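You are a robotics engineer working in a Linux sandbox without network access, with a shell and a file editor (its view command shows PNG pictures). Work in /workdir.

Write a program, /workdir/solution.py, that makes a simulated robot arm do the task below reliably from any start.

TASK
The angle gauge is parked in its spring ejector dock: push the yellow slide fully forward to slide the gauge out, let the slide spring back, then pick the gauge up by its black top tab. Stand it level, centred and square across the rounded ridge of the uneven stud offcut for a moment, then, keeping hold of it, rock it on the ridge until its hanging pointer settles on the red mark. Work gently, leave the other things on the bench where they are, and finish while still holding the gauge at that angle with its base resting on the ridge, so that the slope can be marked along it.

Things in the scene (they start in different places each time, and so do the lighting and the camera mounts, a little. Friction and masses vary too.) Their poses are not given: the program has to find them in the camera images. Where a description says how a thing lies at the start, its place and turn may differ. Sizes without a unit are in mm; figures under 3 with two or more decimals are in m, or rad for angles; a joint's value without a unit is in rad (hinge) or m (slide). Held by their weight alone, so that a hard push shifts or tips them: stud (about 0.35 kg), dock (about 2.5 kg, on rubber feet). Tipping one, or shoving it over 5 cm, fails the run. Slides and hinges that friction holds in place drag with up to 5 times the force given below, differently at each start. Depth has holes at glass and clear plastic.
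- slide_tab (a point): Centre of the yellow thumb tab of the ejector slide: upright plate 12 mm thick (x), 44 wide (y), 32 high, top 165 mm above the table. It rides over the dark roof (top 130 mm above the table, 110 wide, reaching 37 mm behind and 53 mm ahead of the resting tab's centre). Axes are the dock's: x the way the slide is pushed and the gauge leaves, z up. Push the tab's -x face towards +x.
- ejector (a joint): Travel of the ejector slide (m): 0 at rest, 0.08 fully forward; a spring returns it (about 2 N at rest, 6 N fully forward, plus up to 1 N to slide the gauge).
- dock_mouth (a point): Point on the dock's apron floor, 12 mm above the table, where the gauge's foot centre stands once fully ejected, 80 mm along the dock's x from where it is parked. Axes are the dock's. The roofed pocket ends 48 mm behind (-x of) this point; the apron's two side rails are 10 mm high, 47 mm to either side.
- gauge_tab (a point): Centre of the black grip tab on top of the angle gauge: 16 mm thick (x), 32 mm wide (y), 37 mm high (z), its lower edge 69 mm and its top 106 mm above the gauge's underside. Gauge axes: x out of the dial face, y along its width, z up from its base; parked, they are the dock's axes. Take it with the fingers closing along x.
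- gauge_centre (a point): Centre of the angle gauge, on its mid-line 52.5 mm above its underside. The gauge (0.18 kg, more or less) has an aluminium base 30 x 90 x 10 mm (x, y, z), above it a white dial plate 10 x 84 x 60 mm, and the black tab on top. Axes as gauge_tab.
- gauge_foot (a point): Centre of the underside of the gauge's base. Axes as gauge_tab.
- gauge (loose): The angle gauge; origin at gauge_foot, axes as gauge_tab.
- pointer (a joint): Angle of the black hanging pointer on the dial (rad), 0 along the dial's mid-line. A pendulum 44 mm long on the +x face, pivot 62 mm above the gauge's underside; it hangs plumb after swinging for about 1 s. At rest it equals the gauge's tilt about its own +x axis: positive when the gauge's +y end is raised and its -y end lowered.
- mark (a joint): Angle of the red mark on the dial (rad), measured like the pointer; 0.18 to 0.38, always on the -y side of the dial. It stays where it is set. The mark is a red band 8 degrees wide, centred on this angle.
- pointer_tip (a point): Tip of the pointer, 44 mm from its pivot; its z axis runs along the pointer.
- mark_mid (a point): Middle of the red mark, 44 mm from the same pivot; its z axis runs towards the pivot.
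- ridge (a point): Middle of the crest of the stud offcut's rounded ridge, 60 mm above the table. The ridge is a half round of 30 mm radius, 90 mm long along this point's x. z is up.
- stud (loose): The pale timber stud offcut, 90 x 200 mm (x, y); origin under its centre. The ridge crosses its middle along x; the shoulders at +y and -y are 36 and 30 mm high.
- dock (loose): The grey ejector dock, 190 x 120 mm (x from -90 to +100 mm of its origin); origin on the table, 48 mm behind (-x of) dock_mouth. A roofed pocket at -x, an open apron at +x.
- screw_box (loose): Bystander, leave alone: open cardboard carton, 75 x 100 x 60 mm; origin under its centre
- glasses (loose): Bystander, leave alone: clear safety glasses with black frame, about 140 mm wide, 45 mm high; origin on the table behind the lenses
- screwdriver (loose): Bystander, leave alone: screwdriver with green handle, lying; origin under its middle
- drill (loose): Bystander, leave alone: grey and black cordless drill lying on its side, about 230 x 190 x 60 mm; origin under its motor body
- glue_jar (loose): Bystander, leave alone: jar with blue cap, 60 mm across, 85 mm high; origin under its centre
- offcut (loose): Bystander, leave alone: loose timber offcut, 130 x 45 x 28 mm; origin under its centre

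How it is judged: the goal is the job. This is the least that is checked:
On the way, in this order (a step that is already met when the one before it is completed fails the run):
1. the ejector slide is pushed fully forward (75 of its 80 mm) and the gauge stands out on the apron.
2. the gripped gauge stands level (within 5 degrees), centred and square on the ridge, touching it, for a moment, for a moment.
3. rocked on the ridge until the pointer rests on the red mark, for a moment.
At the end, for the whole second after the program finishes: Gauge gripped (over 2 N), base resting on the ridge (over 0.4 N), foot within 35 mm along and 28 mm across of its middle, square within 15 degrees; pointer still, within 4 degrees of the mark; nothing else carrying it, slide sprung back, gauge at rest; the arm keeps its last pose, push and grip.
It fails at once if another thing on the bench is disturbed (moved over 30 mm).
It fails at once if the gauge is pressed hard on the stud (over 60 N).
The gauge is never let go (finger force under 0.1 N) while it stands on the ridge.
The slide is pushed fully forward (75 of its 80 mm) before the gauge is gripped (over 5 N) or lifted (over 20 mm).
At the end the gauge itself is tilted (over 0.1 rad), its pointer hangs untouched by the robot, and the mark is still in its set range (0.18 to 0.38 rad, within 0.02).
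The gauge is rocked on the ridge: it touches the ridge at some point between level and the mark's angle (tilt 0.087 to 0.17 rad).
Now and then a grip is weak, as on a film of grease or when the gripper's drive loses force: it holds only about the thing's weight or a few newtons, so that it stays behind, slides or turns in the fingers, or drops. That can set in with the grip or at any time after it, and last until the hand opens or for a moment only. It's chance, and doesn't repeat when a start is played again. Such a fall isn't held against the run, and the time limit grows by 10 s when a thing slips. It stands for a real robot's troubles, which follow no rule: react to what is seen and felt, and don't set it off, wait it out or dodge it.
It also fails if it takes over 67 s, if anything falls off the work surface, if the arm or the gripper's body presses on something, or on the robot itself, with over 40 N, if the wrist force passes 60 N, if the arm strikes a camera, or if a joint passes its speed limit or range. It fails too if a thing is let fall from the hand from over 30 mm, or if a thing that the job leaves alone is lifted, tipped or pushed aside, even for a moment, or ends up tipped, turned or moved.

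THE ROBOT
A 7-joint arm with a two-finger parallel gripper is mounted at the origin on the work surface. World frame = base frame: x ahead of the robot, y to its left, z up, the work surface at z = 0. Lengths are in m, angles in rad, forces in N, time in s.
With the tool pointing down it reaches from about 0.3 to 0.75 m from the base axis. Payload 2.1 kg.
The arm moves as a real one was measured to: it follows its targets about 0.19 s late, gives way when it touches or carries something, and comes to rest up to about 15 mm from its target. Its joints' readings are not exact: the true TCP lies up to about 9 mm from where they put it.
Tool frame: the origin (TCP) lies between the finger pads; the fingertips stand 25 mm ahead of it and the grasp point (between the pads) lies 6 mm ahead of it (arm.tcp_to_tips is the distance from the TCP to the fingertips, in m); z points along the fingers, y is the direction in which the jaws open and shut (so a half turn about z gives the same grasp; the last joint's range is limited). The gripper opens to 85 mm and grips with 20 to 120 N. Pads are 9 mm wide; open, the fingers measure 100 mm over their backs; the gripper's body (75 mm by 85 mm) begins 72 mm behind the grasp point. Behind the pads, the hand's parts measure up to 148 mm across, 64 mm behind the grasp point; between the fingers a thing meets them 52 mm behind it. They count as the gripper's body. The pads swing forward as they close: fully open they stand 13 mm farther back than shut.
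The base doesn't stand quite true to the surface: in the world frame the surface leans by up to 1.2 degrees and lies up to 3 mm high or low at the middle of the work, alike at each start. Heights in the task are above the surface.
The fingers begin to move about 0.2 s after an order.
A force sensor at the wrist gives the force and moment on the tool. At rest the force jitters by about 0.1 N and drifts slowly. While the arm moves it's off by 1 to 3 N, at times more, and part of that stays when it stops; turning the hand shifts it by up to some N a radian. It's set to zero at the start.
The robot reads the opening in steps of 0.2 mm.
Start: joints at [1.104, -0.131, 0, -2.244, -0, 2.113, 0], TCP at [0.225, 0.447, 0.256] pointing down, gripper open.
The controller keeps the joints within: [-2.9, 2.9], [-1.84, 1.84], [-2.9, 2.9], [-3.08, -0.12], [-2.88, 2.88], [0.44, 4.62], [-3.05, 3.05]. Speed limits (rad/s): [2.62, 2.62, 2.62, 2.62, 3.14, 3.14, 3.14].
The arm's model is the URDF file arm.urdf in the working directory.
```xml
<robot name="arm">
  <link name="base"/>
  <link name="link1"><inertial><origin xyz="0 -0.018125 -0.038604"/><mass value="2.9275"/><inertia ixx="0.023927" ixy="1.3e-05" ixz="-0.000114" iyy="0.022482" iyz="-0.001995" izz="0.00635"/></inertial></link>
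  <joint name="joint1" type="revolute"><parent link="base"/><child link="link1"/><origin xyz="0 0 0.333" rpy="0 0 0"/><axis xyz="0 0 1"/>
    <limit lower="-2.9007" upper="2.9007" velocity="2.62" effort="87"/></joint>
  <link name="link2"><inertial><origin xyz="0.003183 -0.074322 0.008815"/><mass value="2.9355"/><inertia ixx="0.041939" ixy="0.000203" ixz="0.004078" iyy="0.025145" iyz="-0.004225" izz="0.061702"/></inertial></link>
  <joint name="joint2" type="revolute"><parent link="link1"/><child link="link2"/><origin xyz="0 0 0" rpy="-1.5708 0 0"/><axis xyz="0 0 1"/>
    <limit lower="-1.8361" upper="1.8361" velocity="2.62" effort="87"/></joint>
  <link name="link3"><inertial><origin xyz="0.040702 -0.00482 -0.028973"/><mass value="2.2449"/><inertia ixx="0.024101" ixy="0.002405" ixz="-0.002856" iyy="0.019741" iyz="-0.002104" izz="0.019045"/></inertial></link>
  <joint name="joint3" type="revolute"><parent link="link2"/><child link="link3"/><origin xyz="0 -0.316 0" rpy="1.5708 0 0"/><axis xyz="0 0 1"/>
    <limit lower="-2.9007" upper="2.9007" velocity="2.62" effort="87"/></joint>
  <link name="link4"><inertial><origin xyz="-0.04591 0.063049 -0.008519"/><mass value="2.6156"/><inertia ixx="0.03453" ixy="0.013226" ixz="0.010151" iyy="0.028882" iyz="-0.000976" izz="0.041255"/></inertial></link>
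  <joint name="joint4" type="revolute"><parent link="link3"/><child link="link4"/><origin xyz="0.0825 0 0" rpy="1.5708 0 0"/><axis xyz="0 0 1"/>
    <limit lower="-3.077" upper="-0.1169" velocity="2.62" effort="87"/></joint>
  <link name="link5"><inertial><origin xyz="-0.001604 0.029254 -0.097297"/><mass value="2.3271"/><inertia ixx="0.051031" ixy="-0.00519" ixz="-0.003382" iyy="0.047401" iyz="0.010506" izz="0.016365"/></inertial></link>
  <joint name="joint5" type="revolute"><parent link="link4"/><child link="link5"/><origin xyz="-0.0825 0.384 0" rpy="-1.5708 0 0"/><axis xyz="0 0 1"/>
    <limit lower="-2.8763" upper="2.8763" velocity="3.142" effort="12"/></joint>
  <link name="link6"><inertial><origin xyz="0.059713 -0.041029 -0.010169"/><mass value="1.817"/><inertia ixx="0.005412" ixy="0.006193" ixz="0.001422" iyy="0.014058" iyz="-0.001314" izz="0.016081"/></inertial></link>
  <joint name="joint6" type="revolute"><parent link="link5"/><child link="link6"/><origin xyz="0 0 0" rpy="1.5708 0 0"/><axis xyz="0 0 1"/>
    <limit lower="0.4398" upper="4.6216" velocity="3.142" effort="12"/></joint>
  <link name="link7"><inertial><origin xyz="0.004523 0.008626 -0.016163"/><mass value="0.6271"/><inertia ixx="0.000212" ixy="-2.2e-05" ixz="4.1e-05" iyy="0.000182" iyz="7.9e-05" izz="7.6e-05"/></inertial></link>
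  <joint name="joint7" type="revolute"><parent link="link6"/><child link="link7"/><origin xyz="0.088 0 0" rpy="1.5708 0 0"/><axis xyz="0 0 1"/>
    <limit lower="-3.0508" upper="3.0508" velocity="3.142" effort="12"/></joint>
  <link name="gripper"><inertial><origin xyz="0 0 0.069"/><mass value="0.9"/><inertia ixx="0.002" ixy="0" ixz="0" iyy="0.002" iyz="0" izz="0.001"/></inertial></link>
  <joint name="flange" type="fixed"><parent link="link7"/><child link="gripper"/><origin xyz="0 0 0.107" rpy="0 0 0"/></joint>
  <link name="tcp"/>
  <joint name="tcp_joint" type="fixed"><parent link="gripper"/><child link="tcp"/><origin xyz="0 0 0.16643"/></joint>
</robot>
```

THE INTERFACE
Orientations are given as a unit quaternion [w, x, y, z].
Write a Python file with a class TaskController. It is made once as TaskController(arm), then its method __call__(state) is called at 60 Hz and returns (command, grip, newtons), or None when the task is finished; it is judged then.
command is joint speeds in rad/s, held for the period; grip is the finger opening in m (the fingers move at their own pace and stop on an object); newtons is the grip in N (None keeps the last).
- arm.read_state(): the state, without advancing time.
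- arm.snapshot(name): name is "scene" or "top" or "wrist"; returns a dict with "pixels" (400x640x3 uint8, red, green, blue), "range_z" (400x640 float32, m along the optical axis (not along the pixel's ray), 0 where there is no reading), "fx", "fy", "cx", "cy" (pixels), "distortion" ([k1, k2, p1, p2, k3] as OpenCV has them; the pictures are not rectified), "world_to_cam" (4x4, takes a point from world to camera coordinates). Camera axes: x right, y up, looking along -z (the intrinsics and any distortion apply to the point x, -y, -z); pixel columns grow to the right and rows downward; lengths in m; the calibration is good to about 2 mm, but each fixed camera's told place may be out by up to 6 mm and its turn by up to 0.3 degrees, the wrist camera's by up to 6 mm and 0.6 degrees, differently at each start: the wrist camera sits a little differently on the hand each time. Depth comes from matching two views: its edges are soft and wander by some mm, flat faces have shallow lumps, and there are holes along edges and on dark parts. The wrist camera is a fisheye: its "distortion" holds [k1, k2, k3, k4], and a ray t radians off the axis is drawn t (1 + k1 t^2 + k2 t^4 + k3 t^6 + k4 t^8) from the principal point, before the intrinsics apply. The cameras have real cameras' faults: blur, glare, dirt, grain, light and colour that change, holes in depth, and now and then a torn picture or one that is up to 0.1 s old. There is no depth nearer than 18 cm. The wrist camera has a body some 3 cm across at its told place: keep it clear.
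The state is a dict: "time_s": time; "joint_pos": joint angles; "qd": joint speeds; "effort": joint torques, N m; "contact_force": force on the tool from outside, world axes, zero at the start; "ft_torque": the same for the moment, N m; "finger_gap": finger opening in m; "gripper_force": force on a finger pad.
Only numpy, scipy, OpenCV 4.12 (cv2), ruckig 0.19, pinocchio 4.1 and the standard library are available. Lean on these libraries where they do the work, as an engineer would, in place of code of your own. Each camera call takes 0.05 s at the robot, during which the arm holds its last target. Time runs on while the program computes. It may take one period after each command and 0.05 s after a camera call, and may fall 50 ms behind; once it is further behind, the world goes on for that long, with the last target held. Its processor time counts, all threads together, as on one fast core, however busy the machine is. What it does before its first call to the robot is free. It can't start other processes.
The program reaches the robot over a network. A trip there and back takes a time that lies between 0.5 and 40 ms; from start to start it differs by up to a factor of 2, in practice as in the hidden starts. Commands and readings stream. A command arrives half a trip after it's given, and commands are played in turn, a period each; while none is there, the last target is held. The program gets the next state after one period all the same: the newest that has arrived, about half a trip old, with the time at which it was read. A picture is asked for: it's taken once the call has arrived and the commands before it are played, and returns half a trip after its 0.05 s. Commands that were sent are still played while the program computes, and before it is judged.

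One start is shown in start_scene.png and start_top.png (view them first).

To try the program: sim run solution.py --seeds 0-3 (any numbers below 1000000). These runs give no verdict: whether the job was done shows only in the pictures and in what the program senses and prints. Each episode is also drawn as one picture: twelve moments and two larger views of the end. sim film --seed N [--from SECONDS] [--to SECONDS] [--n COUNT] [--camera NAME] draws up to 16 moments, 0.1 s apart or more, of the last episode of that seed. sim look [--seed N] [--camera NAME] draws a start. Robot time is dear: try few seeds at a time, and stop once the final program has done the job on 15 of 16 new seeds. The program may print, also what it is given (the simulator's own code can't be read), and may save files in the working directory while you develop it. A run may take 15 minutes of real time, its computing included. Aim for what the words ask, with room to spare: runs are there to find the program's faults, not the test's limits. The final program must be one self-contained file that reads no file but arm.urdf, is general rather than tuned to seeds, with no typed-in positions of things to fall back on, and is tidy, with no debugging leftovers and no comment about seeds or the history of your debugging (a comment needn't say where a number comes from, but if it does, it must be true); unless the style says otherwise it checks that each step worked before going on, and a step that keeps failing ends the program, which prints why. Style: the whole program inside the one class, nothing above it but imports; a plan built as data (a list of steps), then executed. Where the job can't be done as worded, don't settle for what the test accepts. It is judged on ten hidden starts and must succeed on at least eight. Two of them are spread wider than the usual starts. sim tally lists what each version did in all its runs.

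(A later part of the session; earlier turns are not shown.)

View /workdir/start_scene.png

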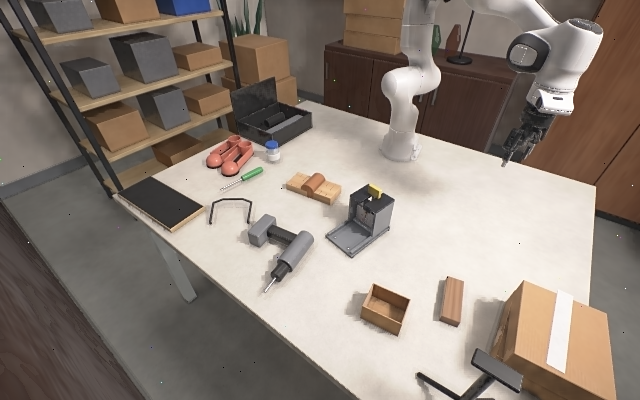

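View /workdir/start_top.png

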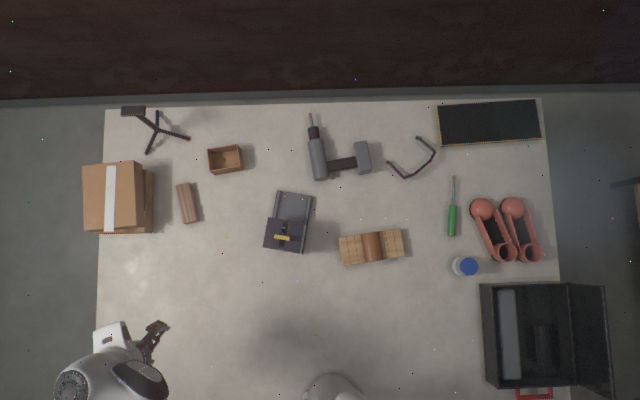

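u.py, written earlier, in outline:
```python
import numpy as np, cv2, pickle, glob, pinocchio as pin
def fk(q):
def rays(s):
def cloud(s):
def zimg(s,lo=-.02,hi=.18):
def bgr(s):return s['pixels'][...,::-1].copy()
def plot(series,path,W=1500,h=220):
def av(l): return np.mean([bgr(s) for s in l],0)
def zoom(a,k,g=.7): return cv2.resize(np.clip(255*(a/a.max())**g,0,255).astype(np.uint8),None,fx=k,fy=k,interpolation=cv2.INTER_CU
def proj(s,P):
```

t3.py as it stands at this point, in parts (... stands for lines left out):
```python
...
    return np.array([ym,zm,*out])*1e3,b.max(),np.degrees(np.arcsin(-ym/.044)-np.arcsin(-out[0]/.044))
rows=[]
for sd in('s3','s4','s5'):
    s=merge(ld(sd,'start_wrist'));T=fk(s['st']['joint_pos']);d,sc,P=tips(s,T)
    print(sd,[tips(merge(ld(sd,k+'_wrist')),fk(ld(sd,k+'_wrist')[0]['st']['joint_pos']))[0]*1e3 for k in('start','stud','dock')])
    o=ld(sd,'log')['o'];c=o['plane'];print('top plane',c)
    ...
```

```bash
cd /workdir; cat > solution.py <<'E'
import itertools
from collections import Counter, deque, namedtuple

import cv2
import numpy as np
import pinocchio as pin
import ruckig
from numpy.linalg import inv, norm
from scipy.ndimage import map_coordinates
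from scipy.optimize import least_squares
from scipy.spatial import cKDTree
from scipy.special import expit


class TaskController:
    """Ejects the angle gauge, reads its mark and rocks it on the ridge to that angle.

    Poses are 4x4 matrices in the world frame; lengths are in m, angles in rad. Actions are
    generators that yield once per control period and raise Fault when their check fails.
    """

    Step = namedtuple("Step", "name action tries retry_from")
    Shot = namedtuple("Shot", "image depth rays camera hand")

    class Fault(Exception):
        """A step did not achieve its aim."""

    class Slip(Fault):
        """The gauge is no longer firmly in the fingers."""

    DT = 1 / 60

    # The arm as a spring and damper with dry friction, fitted to logged moves.
    JOINT_STIFFNESS = np.diag([40.0, 30, 50, 25, 35, 25, 10])
    JOINT_DAMPING = np.diag([4.0, 6, 5, 5, 3, 2, 1])
    FLANGE_STIFFNESS = np.diag([400.0] * 3 + [15.0] * 3)
    FLANGE_DAMPING = np.diag([37.0] * 3 + [2.0] * 3)
    FRICTION = np.array([0.85, 1.1, 0.76, 0.77, 0.79, 0.75, 0.31])
    LAG = 7  # periods from a command to its effect on the readings

    # Shapes, each in its thing's own frame. The gauge is three boxes: base, dial and tab.
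    GAUGE = np.array([[[-15, -45, 0], [15, 45, 10]],
                      [[-5, -42, 10], [5, 42, 70]],
                      [[-8, -16, 69], [8, 16, 106]]]) / 1000
    PIVOT_HEIGHT = 0.062
    MARK_X, POINTER_X, BOB_RADIUS = 0.0055, 0.010, 0.038
    MOUTH = np.array([0.048, 0, 0.012])
    SLIDE_X, SLIDE_TOP, SLIDE_TRAVEL = -0.053, 0.165, 0.080
    RIDGE_HEIGHT, RIDGE_RADIUS = 0.060, 0.030
    # What hides the gauge from the wrist camera while it is held, in the tool frame.
    FINGERS = np.array([[[-5, 8, -25], [5, 16, 25]],
                        [[-5, -16, -25], [5, -8, 25]],
                        [[-20, 0, -70], [20, 45, -25]]]) / 1000
    # Balls (x, y, z, radius) that cover the shut hand and its camera, in the tool frame.
    HAND = np.array([[0, 0, 10, 18], [0, 0, -55, 62], [0, 0, -110, 55], [-74, 23, -145, 25]]) / 1000

    # Fingers down and closing along a thing's x: the camera is then on its +x, -y side.
    DOWN = np.array([[0.0, 1, 0, 0], [1, 0, 0, 0], [0, 0, -1, 0], [0, 0, 0, 1]])
    TRAVEL_HEIGHT = 0.225
    GRIP_HEIGHT = 0.101  # TCP above the gauge's underside
    GRIP_OPENING, GRIP_FORCE, SQUEEZE_FORCE = 0.042, 45.0, 100.0
    # Camera place in the gauge's frame and roll of the hand, best first.
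    DIAL_VIEWS = [((0.115, -0.005, 0.19), 0.6), ((0.135, 0, 0.225), 0.35),
                  ((0.09, 0, 0.21), 0.45), ((0.085, -0.02, 0.25), 0.15), ((0.08, -0.06, 0.27), 0.0)]

    def __init__(self, arm):
        self.arm = arm
        self.model = pin.buildModelFromUrdf("arm.urdf")
        self.data = self.model.createData()
        self.tcp, self.flange = self.model.getFrameId("tcp"), self.model.getFrameId("gripper")
        self.gauge_samples = self._sample_boxes(self.GAUGE)
        self.rays, self.lens, self.mount = {}, None, None

        self.state = arm.read_state()
        self.q = np.array(self.state["joint_pos"])  # where the arm should be
        self.target = self.q.copy()  # what it is told, so that it gets there
        self.history = deque([self.q] * (self.LAG + 1), self.LAG + 1)
        self.forces = deque([self.state["contact_force"]], 12)
        self.speed, self.heading, self.trim = np.zeros(7), np.zeros(7), np.zeros(7)
        self.trim_gain, self.push = 2.0, np.zeros(3)
        self.opening, self.newtons = 0.085, self.GRIP_FORCE

        self.dock = self.stud = self.gauge = self.clutter = self.mark = None
        self.held = None  # the gauge's pose in the tool frame, while it is gripped
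        self.watch_grip, self.limp_periods = False, 0
        self.weight, self.press = 0.0, None
        self.free_force, self.force_per_roll = np.zeros(3), np.zeros(3)

        plan = [
            self.Step("survey the bench", self._survey, 3, "survey the bench"),
            self.Step("calibrate the wrist camera", self._calibrate, 3, "calibrate the wrist camera"),
            self.Step("locate the dock", self._locate_dock, 3, "locate the dock"),
            self.Step("work the slide", self._work_slide, 3, "locate the dock"),
            self.Step("check the ejection", self._check_ejection, 3, "locate the dock"),
            self.Step("read the mark", self._read_mark, 2, "read the mark"),
            self.Step("find the gauge", self._find_gauge, 3, "find the gauge"),
            self.Step("grip the gauge", self._grip, 3, "find the gauge"),
            self.Step("lift the gauge", self._lift, 3, "find the gauge"),
            self.Step("carry it to the ridge", self._carry, 3, "carry it to the ridge"),
            self.Step("stand it level", self._stand_level, 3, "carry it to the ridge"),
            self.Step("rock it to the mark", self._rock, 3, "carry it to the ridge"),
        ]
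        self.run = self._execute(plan, after_slip="find the gauge")

    def __call__(self, state):
        self.state = state
        self.forces.append(state["contact_force"])
        try:
            next(self.run)
        except StopIteration:
            return None
        return self._servo(), self.opening, self.newtons

    def _execute(self, plan, after_slip):
        names = [step.name for step in plan]
        failures, index = Counter(), 0
        while index < len(plan):
            step = plan[index]
            try:
                yield from step.action()
                index += 1
            except self.Fault as fault:
                failures[step.name] += 1
                self._say(f"'{step.name}' failed: {fault}")
                if failures[step.name] >= step.tries:
                    self._say(f"giving up: '{step.name}' failed {step.tries} times")
                    return
                index = names.index(after_slip if isinstance(fault, self.Slip) else step.retry_from)
        self._say("done: holding the gauge on the ridge with its pointer on the mark")

    def _say(self, text):
        print(f"{self.state['time_s']:5.1f} s  {text}")

    def _require(self, condition, complaint):
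        if not condition:
            raise self.Fault(complaint)

    # ------------------------------------------------------------------ steps

    def _survey(self):
        """Finds the dock, the stud and all that stands on the bench from overhead."""
        yield
        shot = self._look("top")
        points = self._cloud(shot)
        reach = norm(points[..., :2], axis=-1)
        seen = (shot.depth > 0) & (reach > 0.2) & (reach < 0.95) & (points[..., 0] > 0.1)
        bench = self._fit_bench(points[seen & (reach < 0.75)], np.eye(4))
        points = self._apply(inv(bench), points)
        pixel_area = shot.depth ** 2 * (shot.rays[200, 321, 0] - shot.rays[200, 320, 0]) ** 2
        self.dock = bench @ self._search(
            "dock", points, seen, pixel_area, self._dock_relief, (0.115, 0.175), 0.0099, -0.045)
        self.stud = bench @ self._search(
            "stud", points, seen, pixel_area, self._stud_relief, (0.045, 0.072), 0.0045, 0.0)
        if self.stud[:3, 0] @ self.dock[:3, 0] < 0:
            self.stud = self.stud @ self._pose(turn=(0, 0, np.pi))
        standing = points[seen & (points[..., 2] > 0.009) & (points[..., 2] < 0.22)]
        self.clutter = np.c_[self._apply(bench, standing)[:, :2], standing[:, 2]]

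    def _calibrate(self):
        """Corrects the wrist camera's place on the hand from the outline of the open pads."""
        yield
        shot = self._look()
        half, tip = self.state["finger_gap"] / 2, self.arm.tcp_to_tips - 0.013
        outline, outward = [], []
        for side in (1, -1):
            outline += [(0.0045, side * half, tip - z) for z in np.linspace(0.002, 0.024, 8)]
            outline += [(x, side * half, tip) for x in np.linspace(-0.003, 0.003, 4)]
            outline += [(-0.0045, side * (half + y), tip) for y in np.linspace(0.0005, 0.004, 5)]
            outward += [(0, -side * 0.001, 0)] * 12 + [(-0.001, 0, 0)] * 5
        grey = np.log(cv2.GaussianBlur(shot.image.mean(2), (0, 0), 0.7) + 10)
        shift = np.zeros(3)
        for span, count in (((0.008, 0.008, 0.006), (13, 13, 5)), ((0.0012, 0.0012, 0.003), (7, 7, 7))):
            axes = [np.linspace(-s, s, n) for s, n in zip(span, count)]
            shifts = shift + np.array(list(itertools.product(*axes)))
            out, within = (
                self._pick(grey, self._pixels(inv(self.mount), shifts[:, None] + outline + k * np.array(outward)))
                for k in (1, -1))
            contrast = np.tanh(out - within).mean(1)
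            shift = shifts[contrast.argmax()]
        if contrast.max() < 0.15:
            yield from self._move(self._pose((0, -0.05, 0)) @ self._wanted())
            yield from self._settle()
            raise self.Fault("the finger pads do not stand out against the bench")
        self.mount = self._pose(-shift) @ self.mount

    def _locate_dock(self):
        self.opening = 0.085
        yield from self._travel(self._over(self.dock, (-0.075, 0.05, 0.24)))
        yield from self._settle()
        dock = self._refine("dock", self._look(), self.dock, self._dock_relief)
        shift = np.r_[dock[:2, 3] - self.dock[:2, 3], 0]
        self.dock, self.stud, self.clutter = dock, self._pose(shift) @ self.stud, self.clutter + shift

    def _work_slide(self):
        """Pushes the slide to its stop with the shut fingers, then eases it back."""
        def at(x, z=0.173):
            return self._over(self.dock, (x, 0, z))

        def resistance():
            return (rest - self._force(3)) @ forward

        def lean():
            self.push += 0.08 * (np.clip(resistance(), 0, 7) * forward - self.push)

        def blocked():
            lean()
            return resistance() > limit

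        forward, touch = self.dock[:3, 0], self.SLIDE_X - 0.016
        end = touch + self.SLIDE_TRAVEL
        self.opening = 0.0
        yield from self._move(at(touch - 0.018, 0.215), at(touch - 0.018), speed=0.15, guard=True)
        yield from self._settle()
        rest, limit, self.trim_gain = self._force(), 13.0, 0.0
        yield from self._move(at(end - 0.007), speed=0.06, until=blocked)
        yield from self._wait(0.15)
        limit = min((rest - self._force()) @ forward + 3.0, 13.0)
        stopped = yield from self._move(at(end + 0.025), speed=0.02, until=blocked)
        yield from self._wait(0.3)
        reached = (inv(self.dock) @ self._hand())[0, 3]
        yield from self._move(at(touch - 0.008), speed=0.09, until=lean)
        self.push, self.trim_gain = np.zeros(3), 2.0
        yield from self._move(at(touch - 0.010, self.TRAVEL_HEIGHT))
        self._say(f"slide stopped at {1000 * (reached - touch):.1f} mm")
        self._require(stopped, "no end stop was felt")
        self._require(reached > end - 0.008, "the slide stopped short")

    def _check_ejection(self):
        self.opening = self.GRIP_OPENING
        yield from self._move(self._over(self.dock, (0.025, 0.03, 0.215)))
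        yield from self._settle()
        shot = self._look()
        self.free_force = self._force()
        self.dock = self._upright(self.dock, self._fit_bench(self._points(shot), self.dock), keep_height=False)
        self.gauge, good = self._align(shot, self.dock @ self._pose(self.MOUTH), (5, 5, 3), (0.01, 0.01, 0.03))
        self._require(good, "the gauge is not seen on the apron")
        self._require((inv(self.dock) @ self.gauge)[0, 3] > self.MOUTH[0] - 0.005, "the gauge is not fully out")
        x, y = np.meshgrid(np.linspace(-0.004, 0.004, 3), np.linspace(-0.015, 0.015, 7))
        red, green, blue = np.median(self._rectify(shot, self.dock, self.SLIDE_X + x, y, self.SLIDE_TOP), (0, 1))
        self._require(min(red, green) > 1.15 * blue, "the slide has not sprung back")

    def _read_mark(self):
        """Reads the mark against the hanging pointer until two views of the dial agree."""
        readings, self.opening = [], 0.0
        for place, roll in self.DIAL_VIEWS:
            hand = self.gauge @ self._pose(place, (roll, 0, 0)) @ self.DOWN @ self._pose(-self.mount[:3, 3])
            if not (self._reachable(hand) and self._hand_clear(hand)):
                continue
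            yield from self._move(hand, guard=True)
            yield from self._settle()
            if roll > 0.4:
                self.force_per_roll = (self._force() - self.free_force) / roll
            angle = self._mark_angle(self._look(frames=5))
            if angle is None:
                continue
            agreeing = [other for other in readings if abs(other - angle) < 0.03]
            readings.append(angle)
            if agreeing:
                self.mark = float(np.clip(np.mean(agreeing + [angle]), 0.18, 0.38))
                self._say(f"mark read as {np.degrees(readings).round(1)} degrees")
                return
        raise self.Fault(f"no two views of the mark agree: {np.degrees(readings).round(1)} degrees")

    def _find_gauge(self):
        """Looks at the gauge from just above its tab; puts it down first if it is still held."""
        if self.held is not None:
            yield from self._put_down()
            yield from self._search_gauge()
        self.opening = self.GRIP_OPENING
        yield from self._travel(self._over(self.gauge, (0, 0, self.GRIP_HEIGHT + 0.06)), lowest=0.17)
        yield from self._settle()
        gauge, good = self._align(self._look(), self.gauge, (5, 5, 3), (0.02, 0.01, 0.03))
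        if not good:
            yield from self._search_gauge()
            raise self.Fault("the gauge is not where it was expected")
        self.gauge = gauge

    def _grip(self):
        yield from self._move(self._over(self.gauge, (0, 0, self.GRIP_HEIGHT)), speed=0.08, guard=True)
        yield from self._settle()
        self.free_force, self.held = self._force(), inv(self._hand()) @ self.gauge
        self.opening, self.newtons, self.trim_gain = 0.0, self.GRIP_FORCE, 0.0
        yield from self._wait(0.6)
        self.trim_gain, self.watch_grip, self.limp_periods = 2.0, True, 0
        self._require(0.012 < self.state["finger_gap"] < 0.019, "the fingers did not close on the tab")
        self.held[1, 3] = 0.0
        self.held, good = self._held_pose(self._look())
        self._require(good, "the gauge is not seen in the fingers")

    def _lift(self):
        self.push = np.array([0, 0, 1.8])
        yield from self._move(self._pose((0, 0, 0.015)) @ self._wanted(), speed=0.06)
        yield from self._settle()
        self.weight = float(np.clip((self.free_force - self._force())[2], 1.2, 2.6))
        self._check_held(self._look())

    def _carry(self):
        """Brings the gauge to just above the ridge, and measures the stud from there."""
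        self._leave_contact()
        goal = self.stud @ self._pose((0, 0, self.RIDGE_HEIGHT + 0.022))
        yield from self._move(*(pose @ inv(self.held) for pose in self._route(goal)), speed=0.2, guard=True)
        yield from self._settle()
        shot = self._look()
        self._check_held(shot)
        self.stud = self._refine("stud", shot, self.stud, self._stud_relief)

    def _stand_level(self):
        def at(height):
            return self.stud @ self._pose((0, 0, self.RIDGE_HEIGHT + height)) @ inv(self.held)

        yield from self._move(at(0.007), speed=0.08, guard=True)
        yield from self._settle()
        self.free_force = self._force()
        touched = yield from self._move(at(-0.01), speed=0.012,
                                        until=lambda: (self._force(3) - self.free_force)[2] > 1.1)
        self._require(touched, "the ridge was not felt")
        self.press, self.trim_gain = self.weight, 1.0
        yield from self._roll_to(0.0, 0.035, rest=0.9)

    def _rock(self):
        yield from self._roll_to(self.mark, 0.018, rest=1.4)

    # ------------------------------------------------------------------ on the ridge

    def _roll_to(self, tilt, tolerance, rest):
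        """Rolls the gauge on the ridge until it is seen to rest at the tilt for a while."""
        error = tilt - self._tilt(self._hand() @ self.held, self.stud)
        for _ in range(4):
            yield from self._roll(error, rest)
            shot = self._look()
            self._check_held(shot, on_ridge=True)
            gauge = shot.hand @ self.held
            error = tilt - self._tilt(gauge, self._fit_bench(self._points(shot), self.stud))
            foot = (inv(self.stud) @ gauge)[:3, 3]
            self._require(norm(foot[:2]) < 0.012, "the gauge is off the middle of the ridge")
            self._require(abs(foot[2] - self.RIDGE_HEIGHT) < 0.008, "the gauge is not on the crest")
            load = self._ridge_load()
            self._say(f"tilt {np.degrees(tilt - error):.1f} degrees, {load:.1f} N on the ridge")
            if abs(error) < tolerance and load > 1.4:
                yield from self._roll(0.0, 0.1)
                return
        raise self.Fault("the gauge does not come to rest at the wanted tilt")

    def _ridge_load(self, samples=12):
        gauge = self._hand() @ self.held
        offset = self.free_force + self.force_per_roll * self._tilt(gauge, self.stud)
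        return (self._force(samples) - offset) @ gauge[:3, 2]

    def _roll(self, angle, rest):
        """Rolls the gauge by an angle without sliding, resting about its own weight on the ridge."""
        axis = self.stud @ self._pose((0, 0, self.RIDGE_HEIGHT - self.RIDGE_RADIUS))
        axis = axis @ self._pose(turn=(self._tilt(self._wanted() @ self.held, self.stud), 0, 0))
        hand, rise = inv(axis) @ self._wanted(), 0.0
        profile = self._profile(abs(angle), 0.16, 0.4)
        for share in np.r_[profile, np.ones(round(rest / self.DT))]:
            rolled = axis @ self._pose(turn=(share * angle, 0, 0))
            normal = rolled[:3, 2]
            rise += 0.1 * (self._hand() - self._fk(self.history[0]))[:3, 3] @ normal
            shortfall = max(self.weight + 0.6, 2.3) - self._ridge_load(3)
            self.press = np.clip(self.press + 2 * self.DT * shortfall, -2, 8)
            self.push = self.weight * self.stud[:3, 2] - self.press * normal
            self.q = self._ik(rolled @ self._pose((0, self.RIDGE_RADIUS * share * angle, rise)) @ hand, self.q)
            yield from self._tick()

    def _leave_contact(self):
        self.press, self.trim_gain, self.push = None, 2.0, np.array([0, 0, self.weight])

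    # ------------------------------------------------------------------ keeping hold

    def _tick(self):
        """Lets one period pass, and feels whether the gauge is still firmly held."""
        yield
        if not self.watch_grip:
            return
        if self.state["finger_gap"] < 0.010:
            raise self.Slip("the gauge has left the fingers")
        self.limp_periods = self.limp_periods + 1 if self.state["gripper_force"] < 8 else 0
        if self.limp_periods > 5:
            self.newtons = self.SQUEEZE_FORCE
        if self.limp_periods > 40:
            raise self.Slip("the grip has lost its force")

    def _held_pose(self, shot):
        gauge, good = self._align(shot, shot.hand @ self.held, (1.5, 5, 5), (0.1, 0.01, 0.01), in_hand=True)
        return inv(shot.hand) @ gauge, good

    def _check_held(self, shot, on_ridge=False):
        """Compares the gauge's pose in the fingers with the last one known."""
        held, good = self._held_pose(shot)
        change, grasp = inv(self.held) @ held, np.array([0, 0, self.GRIP_HEIGHT - 0.01])
        slide, turn = norm((self._apply(change, grasp) - grasp)[1:]), abs(self._tilt(change, np.eye(4)))
        if not good:
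            raise self.Slip("the gauge is not seen where it was held")
        if slide < 0.0025 and turn < 0.028:
            return
        self.held, self.newtons = held, self.SQUEEZE_FORCE
        news = f"the gauge slid {1000 * slide:.0f} mm and turned {np.degrees(turn):.0f} degrees in the fingers"
        if not on_ridge:
            raise self.Slip(news)
        self._say(news)

    def _put_down(self):
        """Stands the gauge, if it is still in the fingers, on the nearest free ground and lets go."""
        self.watch_grip = False
        self._leave_contact()
        self.gauge = self._hand() @ self.held
        if self.state["finger_gap"] > 0.010:
            spot = self._free_spot()
            route = self._route(spot @ self._pose((0, 0, 0.025)))
            if norm((spot - self.gauge)[:2, 3]) > 0.01:
                yield from self._move(*(pose @ inv(self.held) for pose in route), speed=0.2,
                                      until=lambda: self.state["finger_gap"] < 0.010)
            rest = self._force()
            if self.state["finger_gap"] > 0.010:
                yield from self._move(spot @ self._pose((0, 0, -0.004)) @ inv(self.held), speed=0.035,
                                      until=lambda: (self._force(3) - rest)[2] > 3.0)
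            self.gauge = self._hand() @ self.held
        self.held, self.push, self.opening = None, np.zeros(3), self.GRIP_OPENING
        yield from self._wait(0.5)

    def _search_gauge(self):
        """Finds the gauge, however it lies, among the depth readings that nothing else explains."""
        place = self._upright(self.gauge, self.dock)
        yield from self._travel(self._over(place, (-0.023, 0.06, self.TRAVEL_HEIGHT)))
        yield from self._settle()
        shot = self._look()
        bench = self._fit_bench(self._points(shot), self.dock)
        points = self._unexplained(shot, bench, place)
        self._require(len(points) > 40, "the gauge is nowhere to be seen")
        rough = self._fit_gauge(points, self._upright(self.gauge, bench))
        self.gauge, _ = self._align(shot, rough, (3, 3, 3), (0.03, 0.03, 0.03))

    # ------------------------------------------------------------------ free space

    def _tallest(self, pose, half_x, half_y):
        """Height of the tallest thing within a rectangle about a pose."""
        local = (self.clutter[:, :2] - pose[:2, 3]) @ pose[:2, :2]
        heights = self.clutter[(abs(local[:, 0]) < half_x) & (abs(local[:, 1]) < half_y), 2]
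        return np.sort(np.r_[np.zeros(3), heights])[-3]

    def _hand_clear(self, hand):
        for *centre, radius in self.HAND:
            ball = self._pose(self._apply(hand, np.array(centre)))
            height = (inv(self.dock) @ ball)[2, 3] - radius
            if height < self._tallest(ball, radius + 0.012, radius + 0.012) + 0.012:
                return False
        return True

    def _route(self, goal):
        """Gauge poses that take it to a goal as low as the things on the way allow."""
        start = self._upright(self._wanted() @ self.held, self.dock)
        finish, options = self._upright(goal, self.dock), []
        side = np.sign((inv(start) @ finish)[1, 3])
        for via in ([], [start @ self._pose((0.01, side * 0.125, 0))]):
            corners = [start, *via, finish]
            swept = [pin.SE3.Interpolate(pin.SE3(a), pin.SE3(b), share).homogeneous
                     for a, b in zip(corners, corners[1:]) for share in np.linspace(0, 1, 16)]
            height = max(self._tallest(pose, 0.030, 0.062) for pose in swept) + 0.020
            options.append((height + 0.01 * len(via), height, corners))
        _, height, corners = min(options, key=lambda option: option[0])
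        height = max(height, (inv(self.dock) @ goal)[2, 3])
        return [pose @ self._pose((0, 0, height)) for pose in corners] + [goal]

    def _free_spot(self):
        """The nearest place where the gauge can stand and be gripped again."""
        here, mouth = self._upright(self.gauge, self.dock), self.dock @ self._pose(self.MOUTH)
        if norm((here - mouth)[:2, 3]) < 0.008:
            return here @ self._pose((0, 0, self.MOUTH[2]))
        steps = np.arange(-0.2, 0.21, 0.02)
        for x, y in sorted(itertools.product(steps, steps), key=norm):
            spot = here @ self._pose((x, y, 0))
            if (0.36 < norm(spot[:2, 3]) < 0.7 and self._tallest(spot, 0.045, 0.07) == 0
                    and self._tallest(spot, 0.08, 0.11) < 0.09):
                return spot
        raise self.Fault("there is no free place to put the gauge down")

    # ------------------------------------------------------------------ motion

    def _servo(self):
        """Joint speeds that shift the arm's target so as to cancel its lag, friction and load."""
        q = np.array(self.state["joint_pos"])
        speed = (self.q - self.history[-1]) / self.DT
        acceleration = np.clip((speed - self.speed) / self.DT, -3, 3)
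        self.speed = speed
        self.history.append(self.q)
        error = self.history[0] - q
        flange = self._jacobian(q, self.flange)
        stiffness = self.JOINT_STIFFNESS + flange.T @ self.FLANGE_STIFFNESS @ flange
        damping = self.JOINT_DAMPING + flange.T @ self.FLANGE_DAMPING @ flange
        self.heading += 0.3 * (np.clip(speed / 0.015 + error / 0.003, -1, 1) - self.heading)
        self.trim += self.trim_gain * self.DT * stiffness @ np.clip(error, -0.01, 0.01)
        self.trim = np.clip(self.trim, -4, 4)
        torque = (0.85 * self.FRICTION * self.heading + self.trim + damping @ speed
                  + pin.crba(self.model, self.data, q) @ acceleration + self._jacobian(q, self.tcp)[:3].T @ self.push)
        target = self._within_limits(self.q + np.linalg.solve(stiffness, torque), 0.02)
        command = np.clip((target - self.target) / self.DT, -1.8, 1.8)
        self.target += command * self.DT
        return command

    def _profile(self, length, speed, acceleration):
        """The share of a jerk-limited move that is done after each period."""
        length = max(length, 1e-5)
        wish, path = ruckig.InputParameter(1), ruckig.Trajectory(1)
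        wish.target_position = [length]
        wish.max_velocity, wish.max_acceleration, wish.max_jerk = [speed], [acceleration], [5 * acceleration]
        ruckig.Ruckig(1).calculate(wish, path)
        times = np.arange(self.DT, path.duration + self.DT, self.DT)
        return np.array([path.at_time(min(t, path.duration))[0][0] for t in times]) / length

    def _move(self, *poses, speed=0.3, until=None, guard=False):
        """Moves the hand along straight legs with rounded corners; True if `until` stopped it."""
        start, legs, end = self._wanted(), [], 0
        for a, b in zip((start, *poses), poses):
            shift, turn = (b - a)[:3, 3], pin.log3(b[:3, :3] @ a[:3, :3].T)
            profile = self._profile(max(norm(shift), 0.3 * norm(turn)), speed, 0.7)
            begin = end - min(18, len(profile) // 2, len(legs[-1][1]) // 2) if legs else 0
            legs.append((begin, profile, shift, turn))
            end = begin + len(profile)
        rest = self._force()
        for period in range(end):
            pose = start.copy()
            for begin, profile, shift, turn in legs:
                if period >= begin:
                    share = profile[min(period - begin, len(profile) - 1)]
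                    pose[:3, 3] += share * shift
                    pose[:3, :3] = pin.exp3(share * turn) @ pose[:3, :3]
            self.q = self._ik(pose, self.q)
            yield from self._tick()
            if until is not None and until():
                return True
            if guard and norm(self._force(5) - rest) > 7:
                yield from self._move(self._pose((0, 0, 0.01)) @ self._fk(self.history[0]), speed=0.1)
                raise self.Fault("the hand met something on its way")
        return False

    def _travel(self, goal, lowest=TRAVEL_HEIGHT):
        """Moves the empty hand to a pose above the bench, rising first if it is low."""
        here = self._wanted()
        rise = lowest - (inv(self.dock) @ here)[2, 3]
        via = [self._pose((0, 0, rise)) @ here] if rise > 0.005 else []
        yield from self._move(*via, goal)

    def _wait(self, seconds):
        for _ in range(round(seconds / self.DT)):
            yield from self._tick()

    def _settle(self):
        """Waits until the arm has stood still for a moment."""
        yield from self._wait(0.15)
        calm = 0
        for _ in range(60):
            twist = self._jacobian(self.q, self.tcp) @ self.state["qd"]
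            calm = calm + 1 if norm(twist[:3]) < 0.005 and norm(twist[3:]) < 0.02 else 0
            if calm >= 6:
                return
            yield from self._tick()

    def _force(self, samples=12):
        return np.mean(list(self.forces)[-samples:], axis=0)

    # ------------------------------------------------------------------ kinematics

    @staticmethod
    def _pose(place=(0, 0, 0), turn=(0, 0, 0)):
        return pin.SE3(pin.exp3(np.array(turn, float)), np.array(place, float)).homogeneous

    @staticmethod
    def _apply(pose, points):
        return points @ pose[:3, :3].T + pose[:3, 3]

    @staticmethod
    def _tilt(gauge, bench):
        return float(np.arcsin(gauge[:3, 1] @ bench[:3, 2]))

    def _upright(self, pose, bench, keep_height=False):
        """The pose stood upright on the bench, keeping its place and the heading of its y axis."""
        local = inv(bench) @ pose
        return bench @ self._pose((*local[:2, 3], 0), (0, 0, np.arctan2(-local[0, 1], local[1, 1])))

    def _over(self, frame, place):
        return frame @ self._pose(place) @ self.DOWN

    def _fk(self, q):
        pin.forwardKinematics(self.model, self.data, np.array(q))
        return pin.updateFramePlacement(self.model, self.data, self.tcp).homogeneous

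    def _hand(self):
        return self._fk(self.state["joint_pos"])

    def _wanted(self):
        return self._fk(self.q)

    def _jacobian(self, q, frame):
        return pin.computeFrameJacobian(self.model, self.data, q, frame, pin.LOCAL_WORLD_ALIGNED)

    def _within_limits(self, q, margin):
        return np.clip(q, self.model.lowerPositionLimit + margin, self.model.upperPositionLimit - margin)

    def _ik(self, pose, q, rounds=2):
        """Damped least squares; the spare freedom keeps the elbow upright as the hand travels."""
        for _ in range(rounds):
            now, jacobian = self._fk(q), self._jacobian(q, self.tcp)
            error = np.r_[(pose - now)[:3, 3], pin.log3(pose[:3, :3] @ now[:3, :3].T)]
            posture = np.zeros(7)
            posture[2] = -q[2] * min(0.02, 5 * norm(error[:3]))
            step = posture + jacobian.T @ np.linalg.solve(
                jacobian @ jacobian.T + 1e-4 * np.eye(6), error - jacobian @ posture)
            q = self._within_limits(q + step / max(1.0, abs(step).max() / 0.1), 0.06)
        return q

    def _reachable(self, pose):
        q = self._ik(pose, self.q, rounds=40)
        return abs(self._fk(q) - pose).max() < 0.002 and q[3] < -0.75

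    # ------------------------------------------------------------------ cameras

    def _look(self, name="wrist", frames=3):
        """Several pictures from a standing camera, merged without each pixel's extremes."""
        pictures = [self.arm.snapshot(name) for _ in range(frames)]
        last = pictures[-1]
        if name not in self.rays:
            matrix = np.array([[last["fx"], 0, last["cx"]], [0, last["fy"], last["cy"]], [0, 0, 1]])
            lens = (matrix, np.array(last["distortion"], float))
            grid = np.dstack(np.meshgrid(np.arange(640.0), np.arange(400.0))).reshape(-1, 1, 2)
            flat = (cv2.fisheye.undistortPoints if name == "wrist" else cv2.undistortPoints)(grid, *lens)
            self.rays[name] = np.dstack([flat.reshape(400, 640, 2) * [1, -1], -np.ones((400, 640))])
            if name == "wrist":
                self.lens = lens
                self.mount = inv(self._hand()) @ inv(last["world_to_cam"])
                self.told_mount = self.mount.copy()
        image, depth = (
            (stack.sum(0, dtype=np.float32) - stack.min(0) - stack.max(0)) / (frames - 2)
            for stack in (np.array([p["pixels"] for p in pictures]), np.array([p["range_z"] for p in pictures[-3:]])))
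        depth = depth * (frames - 2)
        depth[depth < 0.1] = 0
        camera = inv(last["world_to_cam"])
        if name != "wrist":
            return self.Shot(image, depth, self.rays[name], camera, None)
        hand = camera @ inv(self.told_mount)
        return self.Shot(image, depth, self.rays[name], hand @ self.mount, hand)

    def _cloud(self, shot):
        return self._apply(shot.camera, shot.rays * shot.depth[..., None])

    def _points(self, shot):
        """The depth readings from the middle of the wrist camera's view, as points in the world."""
        seen = (shot.depth > 0) & (abs(shot.rays[..., 0]) < 1) & (abs(shot.rays[..., 1]) < 1)
        return self._apply(shot.camera, shot.rays[seen] * shot.depth[seen, None])

    def _pixels(self, to_camera, points):
        """Where points appear in the wrist camera's picture."""
        flat = (self._apply(to_camera, points) * [1, -1, -1]).reshape(-1, 1, 3)
        pixels = cv2.fisheye.distortPoints(flat[..., :2] / flat[..., 2:], *self.lens)
        return pixels.reshape(*points.shape[:-1], 2)

    @staticmethod
    def _pick(grey, pixels):
        return map_coordinates(grey, [pixels[..., 1], pixels[..., 0]], order=1, mode="nearest")

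    def _rectify(self, shot, pose, x, y, z):
        """The colours seen at a grid of points given in a thing's frame."""
        pixels = self._pixels(inv(shot.camera) @ pose, np.stack(np.broadcast_arrays(x, y, z), -1))
        return cv2.remap(shot.image, pixels.astype(np.float32), None, cv2.INTER_CUBIC).clip(0)

    # ------------------------------------------------------------------ bench, dock and stud

    def _fit_bench(self, points, guess):
        """The frame `guess`, moved onto the plane of the bench."""
        local = self._apply(inv(guess), points[::5])
        terms, plane = np.c_[local[:, :2], np.ones(len(local))], np.zeros(3)
        for band in (0.025, 0.012, 0.008, 0.005, 0.004, 0.003):
            near = abs(terms @ plane - local[:, 2]) < band
            self._require(near.sum() > 200, "the bench is not seen")
            plane = np.linalg.lstsq(terms[near], local[near, 2], rcond=None)[0]
        return guess @ self._pose((0, 0, plane[2]), (plane[1], -plane[0], 0))

    @staticmethod
    def _block(x, y, back, front, half_width, grow):
        soft = 0.002
        return (expit((x - back + grow) / soft) * expit((front + grow - x) / soft)
                * expit((half_width + grow - abs(y)) / soft))

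    def _dock_relief(self, x, y, grow=0.0):
        return 0.012 * self._block(x, y, -0.09, 0.1, 0.06, grow) + 0.118 * self._block(x, y, -0.09, 0, 0.055, grow)

    def _stud_relief(self, x, y, grow=0.0):
        ridge = 0.03 + np.sqrt(np.maximum((self.RIDGE_RADIUS + grow) ** 2 - y ** 2, 0))
        return self._block(x, y, -0.045, 0.045, 0.1, grow) * np.maximum(0.033, ridge)

    @staticmethod
    def _relief_misfit(placement, relief, points):
        x, y, yaw = placement
        dx, dy, cos, sin = points[:, 0] - x, points[:, 1] - y, np.cos(yaw), np.sin(yaw)
        return relief(cos * dx + sin * dy, cos * dy - sin * dx) - points[:, 2]

    def _fit_relief(self, relief, points, start):
        """Fits a height model to points; returns its pose and the share of it that they bear out."""
        fit = least_squares(self._relief_misfit, start, args=(relief, points), loss="soft_l1",
                            f_scale=0.003, x_scale=[0.01, 0.01, 0.1], max_nfev=15)
        covered = fit.fun + points[:, 2] > 0.008
        agreement = (abs(fit.fun[covered]) < 0.008).sum() / max(covered.sum(), 200)
        return self._pose((*fit.x[:2], 0), (0, 0, fit.x[2])), agreement

    def _search(self, name, points, seen, pixel_area, relief, heights, area, offset):
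        """Tries the model on each patch of about the height and area of the thing's top."""
        patches = (seen & (points[..., 2] > heights[0]) & (points[..., 2] < heights[1])).astype(np.uint8)
        for operation in (cv2.MORPH_CLOSE, cv2.MORPH_OPEN):
            patches = cv2.morphologyEx(patches, operation, np.ones((3, 3), np.uint8))
        labels = cv2.connectedComponents(patches)[1][seen]
        points, areas = points[seen], np.bincount(labels, pixel_area[seen])
        best, best_agreement = None, 0.0
        for label in np.flatnonzero((areas > 0.35 * area) & (areas < 2.5 * area)):
            centre = points[labels == label, :2].mean(0)
            near = points[norm(points[:, :2] - centre, axis=1) < 0.16][::2]
            starts = [(*(centre - offset * np.array([np.cos(yaw), np.sin(yaw)])), yaw)
                      for yaw in np.arange(-np.pi, np.pi, 0.15)]
            start = min(starts, key=lambda s: np.minimum(abs(self._relief_misfit(s, relief, near)), 0.012).sum())
            pose, agreement = self._fit_relief(relief, near, start)
            if agreement > best_agreement:
                best, best_agreement = pose, agreement
        self._require(best_agreement > 0.55, f"the {name} is not seen from overhead")
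        return best

    def _refine(self, name, shot, guess, relief):
        """The pose of the dock or the stud as the wrist camera sees it."""
        points = self._points(shot)
        bench = self._fit_bench(points, guess)
        if self.held is not None:
            points = points[self._gauge_distance(self._apply(inv(shot.hand @ self.held), points)) > 0.008]
        local = self._apply(inv(bench), points)
        pose, agreement = self._fit_relief(relief, local[norm(local[:, :2], axis=1) < 0.14][::2], np.zeros(3))
        self._require(agreement > 0.55, f"the {name} does not look as it should from the wrist")
        return bench @ pose

    # ------------------------------------------------------------------ the gauge

    @staticmethod
    def _sample_boxes(boxes):
        """Points on the boxes' edges with their directions, and on their faces with their normals."""
        edges, along, faces, normals = [], [], [], []
        for (low, high), a in itertools.product(boxes, range(3)):
            b, c = (a + 1) % 3, (a + 2) % 3
            order, size = np.argsort([a, b, c]), high - low
            count = round(size[a] / 0.005)
            run = low[a] + size[a] * (np.arange(count) + 0.5) / count
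            for point in itertools.product(run, (low[b], high[b]), (low[c], high[c])):
                edges.append(np.array(point)[order])
                along.append(np.eye(3)[a])
            grid = [np.linspace(low[k] + 0.0025, high[k] - 0.0025, round(size[k] / 0.003)) for k in (b, c)]
            for point in itertools.product((low[a], high[a]), *grid):
                faces.append(np.array(point)[order])
                normals.append(np.eye(3)[a] * (1 if point[0] == high[a] else -1))
        return tuple(map(np.array, (edges, along, faces, normals)))

    @staticmethod
    def _in_sight(points, eye, boxes):
        """Which points are not hidden from the eye by any of the boxes."""
        ray = (eye - points)[:, None] + 1e-12
        a, b = (boxes[:, 0] + 1e-4 - points[:, None]) / ray, (boxes[:, 1] - 1e-4 - points[:, None]) / ray
        enter, leave = np.minimum(a, b).max(2), np.maximum(a, b).min(2)
        return ~((enter < leave) & (leave > 0)).any(1)

    def _gauge_distance(self, points):
        """Signed distance from points in the gauge's frame to its surface."""
        beyond = abs(points[:, None] - self.GAUGE.mean(1)) - (self.GAUGE[:, 1] - self.GAUGE[:, 0]) / 2
        return (norm(np.maximum(beyond, 0), axis=2) + np.minimum(beyond.max(2), 0)).min(1)

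    def _match_edges(self, image, view, points, along, reach):
        """For each model edge point: the colour edge found across it, that line's normal, a weight."""
        pixels = self._pixels(view, points)
        tangent = self._pixels(view, points + 0.002 * along) - pixels
        normal = tangent[:, ::-1] * [1, -1] / norm(tangent, axis=1, keepdims=True)
        offsets = np.arange(-reach - 1, reach + 1.01, 0.25)
        grid = (pixels[:, None, None] + offsets[:, None, None] * normal[:, None, None]
                + np.linspace(-1, 1, 5)[:, None] * tangent[:, None, None])
        strips = cv2.remap(image, grid.reshape(len(points), -1, 2).astype(np.float32), None, cv2.INTER_CUBIC)
        colour = strips.reshape(len(points), len(offsets), 5, 3).mean(2)
        slope, offsets = norm(colour[:, 4:] - colour[:, :-4], axis=2), offsets[3:-3]
        peaks = slope[:, 1:-1] * ((slope[:, 1:-1] >= slope[:, 2:]) & (slope[:, 1:-1] > slope[:, :-2]))
        best = (peaks * np.exp(-(offsets / reach) ** 2)).argmax(1)
        strength = peaks[np.arange(len(points)), best]
        return pixels + offsets[best, None] * normal, normal, strength ** 2 / (strength ** 2 + 12 ** 2)

    def _align(self, shot, guess, shift_mm, turn, in_hand=False):
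        """Fits the gauge to a picture's edges and depth, given how far off the guess may be.

        Returns the pose, and whether the picture bears it out.
        """
        edges, along, faces, normals = self.gauge_samples
        doubt = np.r_[np.array(shift_mm) / 1000, turn]
        image, start, change = cv2.GaussianBlur(shot.image, (0, 0), 0.6), inv(shot.camera) @ guess, np.zeros(6)
        centre = np.array([0, 0, self.GRIP_HEIGHT - 0.01 if in_hand else 0])

        def view_for(x):
            return start @ self._pose(x[:3] + centre, x[3:]) @ self._pose(-centre)

        def misfit(x):
            view = view_for(x)
            return np.r_[((self._pixels(view, edges[shown]) - found) * across).sum(1) / 0.5,
                         ((self._apply(inv(view), measured) - faces[facing]) * normals[facing]).sum(1) / 0.001]

        for reach in (6, 4, 2.5, 2):
            view = view_for(change)
            eye = inv(view)[:3, 3]
            shown = self._in_sight(edges, eye, self.GAUGE)
            if in_hand:
                shown &= self._in_sight(self._apply(self.mount @ view, edges), self.mount[:3, 3], self.FINGERS)
            found, across, strength = self._match_edges(image, view, edges[shown], along[shown], reach)
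            facing = np.flatnonzero(((eye - faces) * normals).sum(1) > 0.45 * norm(eye - faces, axis=1))
            facing = facing[self._in_sight(faces[facing], eye, self.GAUGE)]
            u, v = np.clip(np.rint(self._pixels(view, faces[facing])).astype(int), 0, [639, 399]).T
            read = shot.depth[v, u] > 0
            facing, measured = facing[read], (shot.rays[v, u] * shot.depth[v, u, None])[read]
            trust = np.r_[strength, np.full(len(facing), 0.4)]
            for _ in range(2):
                weight = np.sqrt(trust) / (1 + (misfit(change) / (0.6 * reach)) ** 2)
                change = least_squares(lambda x: np.r_[weight * misfit(x), x / doubt], change,
                                       method="lm", x_scale=doubt, max_nfev=2).x
        close = abs(misfit(change)) < 2
        edge_share = (strength * close[:len(strength)]).sum() / strength.sum()
        depth_share = close[len(strength):].mean() if len(facing) > 10 else 1.0
        return shot.camera @ view_for(change), edge_share > 0.6 and depth_share > 0.6

    def _dial_polar(self, shot, gauge, x, radii, angles, y=0.0):
        """The dial unrolled about its pivot: a row per radius, a column per angle."""
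        return np.log(8 + self._rectify(shot, gauge, x, y - radii[:, None] * np.sin(angles),
                                        self.PIVOT_HEIGHT - radii[:, None] * np.cos(angles)))

    @staticmethod
    def _peak_centre(places, profile):
        """The middle of a profile's highest peak, from the part of it above half height."""
        top = profile.argmax()
        run = np.cumsum(profile < profile[top] / 2)
        weight = np.maximum(profile - profile[top] / 2, 0) * (run == run[top])
        return float(weight @ places / max(weight.sum(), 1e-9))

    def _mark_angle(self, shot):
        """The red mark's angle on the dial of the standing gauge, or None if it is not clear."""
        gauge, _ = self._align(shot, self.gauge, (5, 5, 5), (0.01, 0.01, 0.01))
        across = np.arange(-0.007, 0.007, 0.0002)
        rod = np.log(8 + self._rectify(shot, gauge, self.POINTER_X, across, np.arange(0.024, 0.05, 0.0005)[:, None]))
        darkness = np.median(rod.mean((0, 2))) - rod.mean((0, 2))
        middle = self._peak_centre(across, darkness)
        angles = np.arange(0.08, 0.56, 0.004)
        colour = self._dial_polar(shot, gauge, self.MARK_X, np.arange(0.034, 0.046, 0.0005), angles, middle).mean(0)
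        redness = colour @ [1, -0.5, -0.5]
        redness -= np.percentile(redness, 25)
        angle = self._peak_centre(angles, redness)
        return angle if darkness.max() > 0.08 and redness.max() > 0.1 and 0.14 < angle < 0.42 else None

    def _unexplained(self, shot, bench, place):
        """The largest clump of points near a place that stand above all that is known to be there."""
        points = self._points(shot)
        points = points[norm((points - place[:3, 3])[:, :2], axis=1) < 0.17]
        height = self._apply(inv(bench), points)[:, 2]
        expected, others = np.zeros(len(points)), np.c_[self.clutter[:, :2], np.zeros(len(self.clutter))]
        for pose, relief in ((self.dock, self._dock_relief), (self.stud, self._stud_relief)):
            expected += relief(*self._apply(inv(pose), points)[:, :2].T, 0.006)
            others = others[relief(*self._apply(inv(pose), others)[:, :2].T, 0.02) < 0.004]
        x, y, _ = self._apply(inv(self.dock), points).T
        expected += 0.04 * self._block(x - self.SLIDE_X, y, -0.012, 0.012, 0.03, 0.004)
        expected += 0.01 * self._block(x, abs(y) - 0.053, -0.09, 0.1, 0.008, 0.002)
        apart = cKDTree(others[:, :2]).query(points[:, :2])[0] > 0.015
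        points = points[apart & (height > expected + 0.006) & (height < 0.18)]
        if len(points) == 0:
            return points
        tree = cKDTree(points)
        seed = points[tree.query_ball_point(points, 0.05, return_length=True).argmax()]
        return points[norm(points - seed, axis=1) < 0.1]

    def _fit_gauge(self, points, last):
        """The gauge's pose that fits the points best, from starts standing, leaning and lying."""
        points = points[::max(1, len(points) // 200)]
        fits = []
        for turn in ((0, 0, 0), (0, 0, 0.6), (0, 0, -0.6), (0.55, 0, 0), (-0.55, 0, 0), (0, 1.5, 0), (0, -1.5, 0)):
            start = last @ self._pose(turn=turn)
            start[:3, 3] = points.mean(0) - start[:3, 2] * (0.055 if turn[1] else 0.07) - last[:3, 2] * 0.006
            fit = least_squares(
                lambda x: self._gauge_distance(self._apply(inv(start @ self._pose(x[:3], x[3:])), points)),
                np.zeros(6), loss="soft_l1", f_scale=0.002, x_scale=[0.01] * 3 + [0.2] * 3, max_nfev=20)
            fits.append((fit.cost, start @ self._pose(fit.x[:3], fit.x[3:])))
        return min(fits, key=lambda fit: fit[0])[1]
E
cat > devtail.py <<'E'


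import pickle, os, time as _t
_Base = TaskController
class TaskController(_Base):
    def __init__(s, arm):
        s.log=[];s.shots=[];s.ev=[];s.tag=''
        super().__init__(arm)
    def _look(s,*a,**k):
        import sys
        sh=super()._look(*a,**k)
        s.shots.append(dict(t=s.state['time_s'],by=sys._getframe(1).f_code.co_name,image=sh.image,depth=sh.depth,camera=sh.camera,hand=sh.hand,
            **{n:getattr(s,n) for n in('gauge','dock','stud','held','mount','mark')}))
        return sh
    def __call__(s,st):
        try:r=super().__call__(st)
        except Exception:
            s.dump();raise
        s.log.append(dict(st,q=s.q.copy(),qc=s.target.copy(),b=s.trim.copy(),ff=s.push.copy(),N=s.newtons))
        if r is None:
            s.shots.append(dict(t=st['time_s'],by='end',scene=[s.arm.snapshot('scene') for _ in range(3)]))
            s.dump()
        return r
    def dump(s):
        dn=f'd/r_{_t.time_ns()%10**13}';os.mkdir(dn)
        pickle.dump(dict(log=s.log,lens=s.lens,clutter=s.clutter),open(dn+'/log.pkl','wb'))
        for i,h in enumerate(s.shots):
            if 'image' in h:h['image']=h['image'].astype(np.float16)
            pickle.dump(h,open(f'{dn}/{i:02d}{h["by"]}.pkl','wb'))
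        print('DIR',dn)
E
cat > dev.sh <<'E'
#!/bin/bash
cd /workdir; cat solution.py devtail.py > dev.py
sim run dev.py --seeds $1 | tee last.txt | grep -v 'DIR\|printed:'
python - <<'P'
import re,os,shutil
for m in re.finditer(r'seed (\d+): .*?DIR (\S+)',open('last.txt').read(),re.S):
    shutil.rmtree(f'd/{m[1]}',ignore_errors=True);os.rename(m[2],f'd/{m[1]}')
P
E
chmod +x dev.sh
cat > off.py <<'E'
from u import *
import solution,time
TC=solution.TaskController
class Arm:
    tcp_to_tips=.025
    def __init__(s,st):s.st=st;s.q=[]
    def read_state(s):return s.st
    def snapshot(s,n):
        s.q=s.q[1:]+s.q[:1];return s.q[0]
def drain(g):
    for _ in g:pass
E
cat > t4.py <<'E'
from off import *
for sd in('s3','s4','s5'):
    a=Arm(ld(sd,'start_top')[0]['st']);c=TC(a)
    def tm(n,f):
        t=time.process_time();r=f();print('  ',n,'%.2f s'%(time.process_time()-t));return r
    def look(k,**kw):a.q=ld(sd,k+'_wrist');return c._look(**kw)
    a.q=ld(sd,'start_top');tm('survey',lambda:drain(c._survey()));print(c.dock[:3,3],c.stud[:3,3],len(c.clutter))
    a.q=ld(sd,'start_wrist');tm('cal',lambda:drain(c._calibrate()));print((c.told_mount-c.mount)[:3,3])
    c.dock=tm('ref',lambda:c._refine('dock',look('dock'),c.dock,c._dock_relief))
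    s1=c._refine('stud',look('stud'),c.stud,c._stud_relief)
    sh=look('v0');c.gauge,g=tm('al',lambda:c._align(sh,c.dock@c._pose(c.MOUTH),(5,5,3),(.01,.01,.03)));print(g,(np.linalg.inv(c.dock)@c.gauge)[:3,3])
    print('mark',[np.degrees(c._mark_angle(look(k))) for k in('v2','v1')])
    c.gauge,g=c._align(look('over'),c.gauge,(5,5,3),(.01,.01,.03))
    sh=look('closed');c.held=np.linalg.inv(sh.hand)@c.gauge;c.held[1,3]=0;c.held,g=c._held_pose(sh);print(g)
    for k in('lift','above','touch','rock'):
        sh=look(k);h,g=c._held_pose(sh);d=np.linalg.inv(c.held)@h;print(k,g,d[:3,3]*1e3,np.degrees(c._tilt(d,np.eye(4))))
    s2=c._refine('stud',look('above'),c.stud,c._stud_relief);d=np.linalg.inv(s1)@s2;print('stud diff',d[:3,3]*1e3,pin.log3(d[:3,:3])*57.3)
    sh=look('v0');b=c._fit_bench(c._points(sh),c.dock);P=tm('unex',lambda:c._unexplained(sh,b,c.gauge));g=tm('fit',lambda:c._fit_gauge(P,c._upright(c.gauge,b)));d=np.linalg.inv(c.gauge)@g;print(len(P),d[:3,3]*1e3,pin.log3(d[:3,:3])*57.3)
E
OMP_NUM_THREADS=1 OPENBLAS_NUM_THREADS=1 python t4.py
```

```text
   survey 0.30 s
[ 0.5783 -0.2175  0.0096] [0.5987 0.0656 0.0029] 23712
   cal 0.05 s
[-0.0019 -0.0004 -0.005 ]
   ref 0.03 s
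   al 0.03 s
True [0.0464 0.0025 0.0102]
mark [np.float64(16.351247946253302), np.float64(15.599437230804481)]
True
lift True [-0.22    0.008   0.3717] 0.3248291646531658
above True [-0.1686 -0.8259  0.0797] -0.36749918588959263
touch True [-0.034  -1.3    -0.2646] -0.7634709389317164
rock True [-0.0866 -1.6462 -0.1084] -1.0090765660370293
stud diff [ 1.0546 -0.7938 -0.3894] [-0.0452 -0.0452 -0.1043]
   unex 0.02 s
   fit 0.10 s
473 [ 0.0506 -2.0616  0.5814] [-0.4629 -1.0574  0.771 ]
   survey 0.29 s
[ 0.5303  0.1118 -0.0021] [ 0.6513 -0.1092  0.0024] 23365
   cal 0.04 s
[-0.0023 -0.0004  0.003 ]
   ref 0.03 s
   al 0.02 s
True [0.0465 0.0014 0.0099]
mark [np.float64(19.18277727246017), np.float64(18.743916816614803)]
True
lift True [-0.4341  0.273   0.3283] 0.19055155420154787
above True [-0.0981  0.1321  0.1746] 0.07300999894266562
touch True [-0.0547 -0.0108  0.1336] 0.01260251682868699
rock True [ 0.3665 -0.1727  0.103 ] -0.24127945633101455
stud diff [ 0.5361 -1.6477 -0.5147] [-0.0838 -0.0512  0.0562]
   unex 0.04 s
   fit 0.09 s
451 [-0.1788 -0.1891  0.0409] [-0.1271 -0.7427  1.8803]
   survey 0.23 s
[ 0.5461  0.2166 -0.008 ] [ 0.5174 -0.2125  0.0006] 23791
   cal 0.04 s
[-0.0057 -0.0013 -0.001 ]
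   ref 0.03 s
   al 0.03 s
True [0.047  0.0019 0.0108]
mark [np.float64(14.904479359996618), np.float64(14.1146920572881)]
True
lift True [0.3306 0.0602 0.3365] 0.6285772322835209
above True [ 0.5514 -0.4521 -0.0622] -0.09428963398521745
touch True [ 0.0031 -0.503  -0.104 ] -0.2575769115554805
rock True [ 0.6503 -0.581   0.171 ] -0.10211239083178135
stud diff [ 0.6929 -0.1211 -0.6478] [-0.0768  0.0154  0.1849]
   unex 0.03 s
   fit 0.09 s
473 [ 0.3652 -0.5957  0.0044] [-0.3865 -1.7757  1.2877]
```

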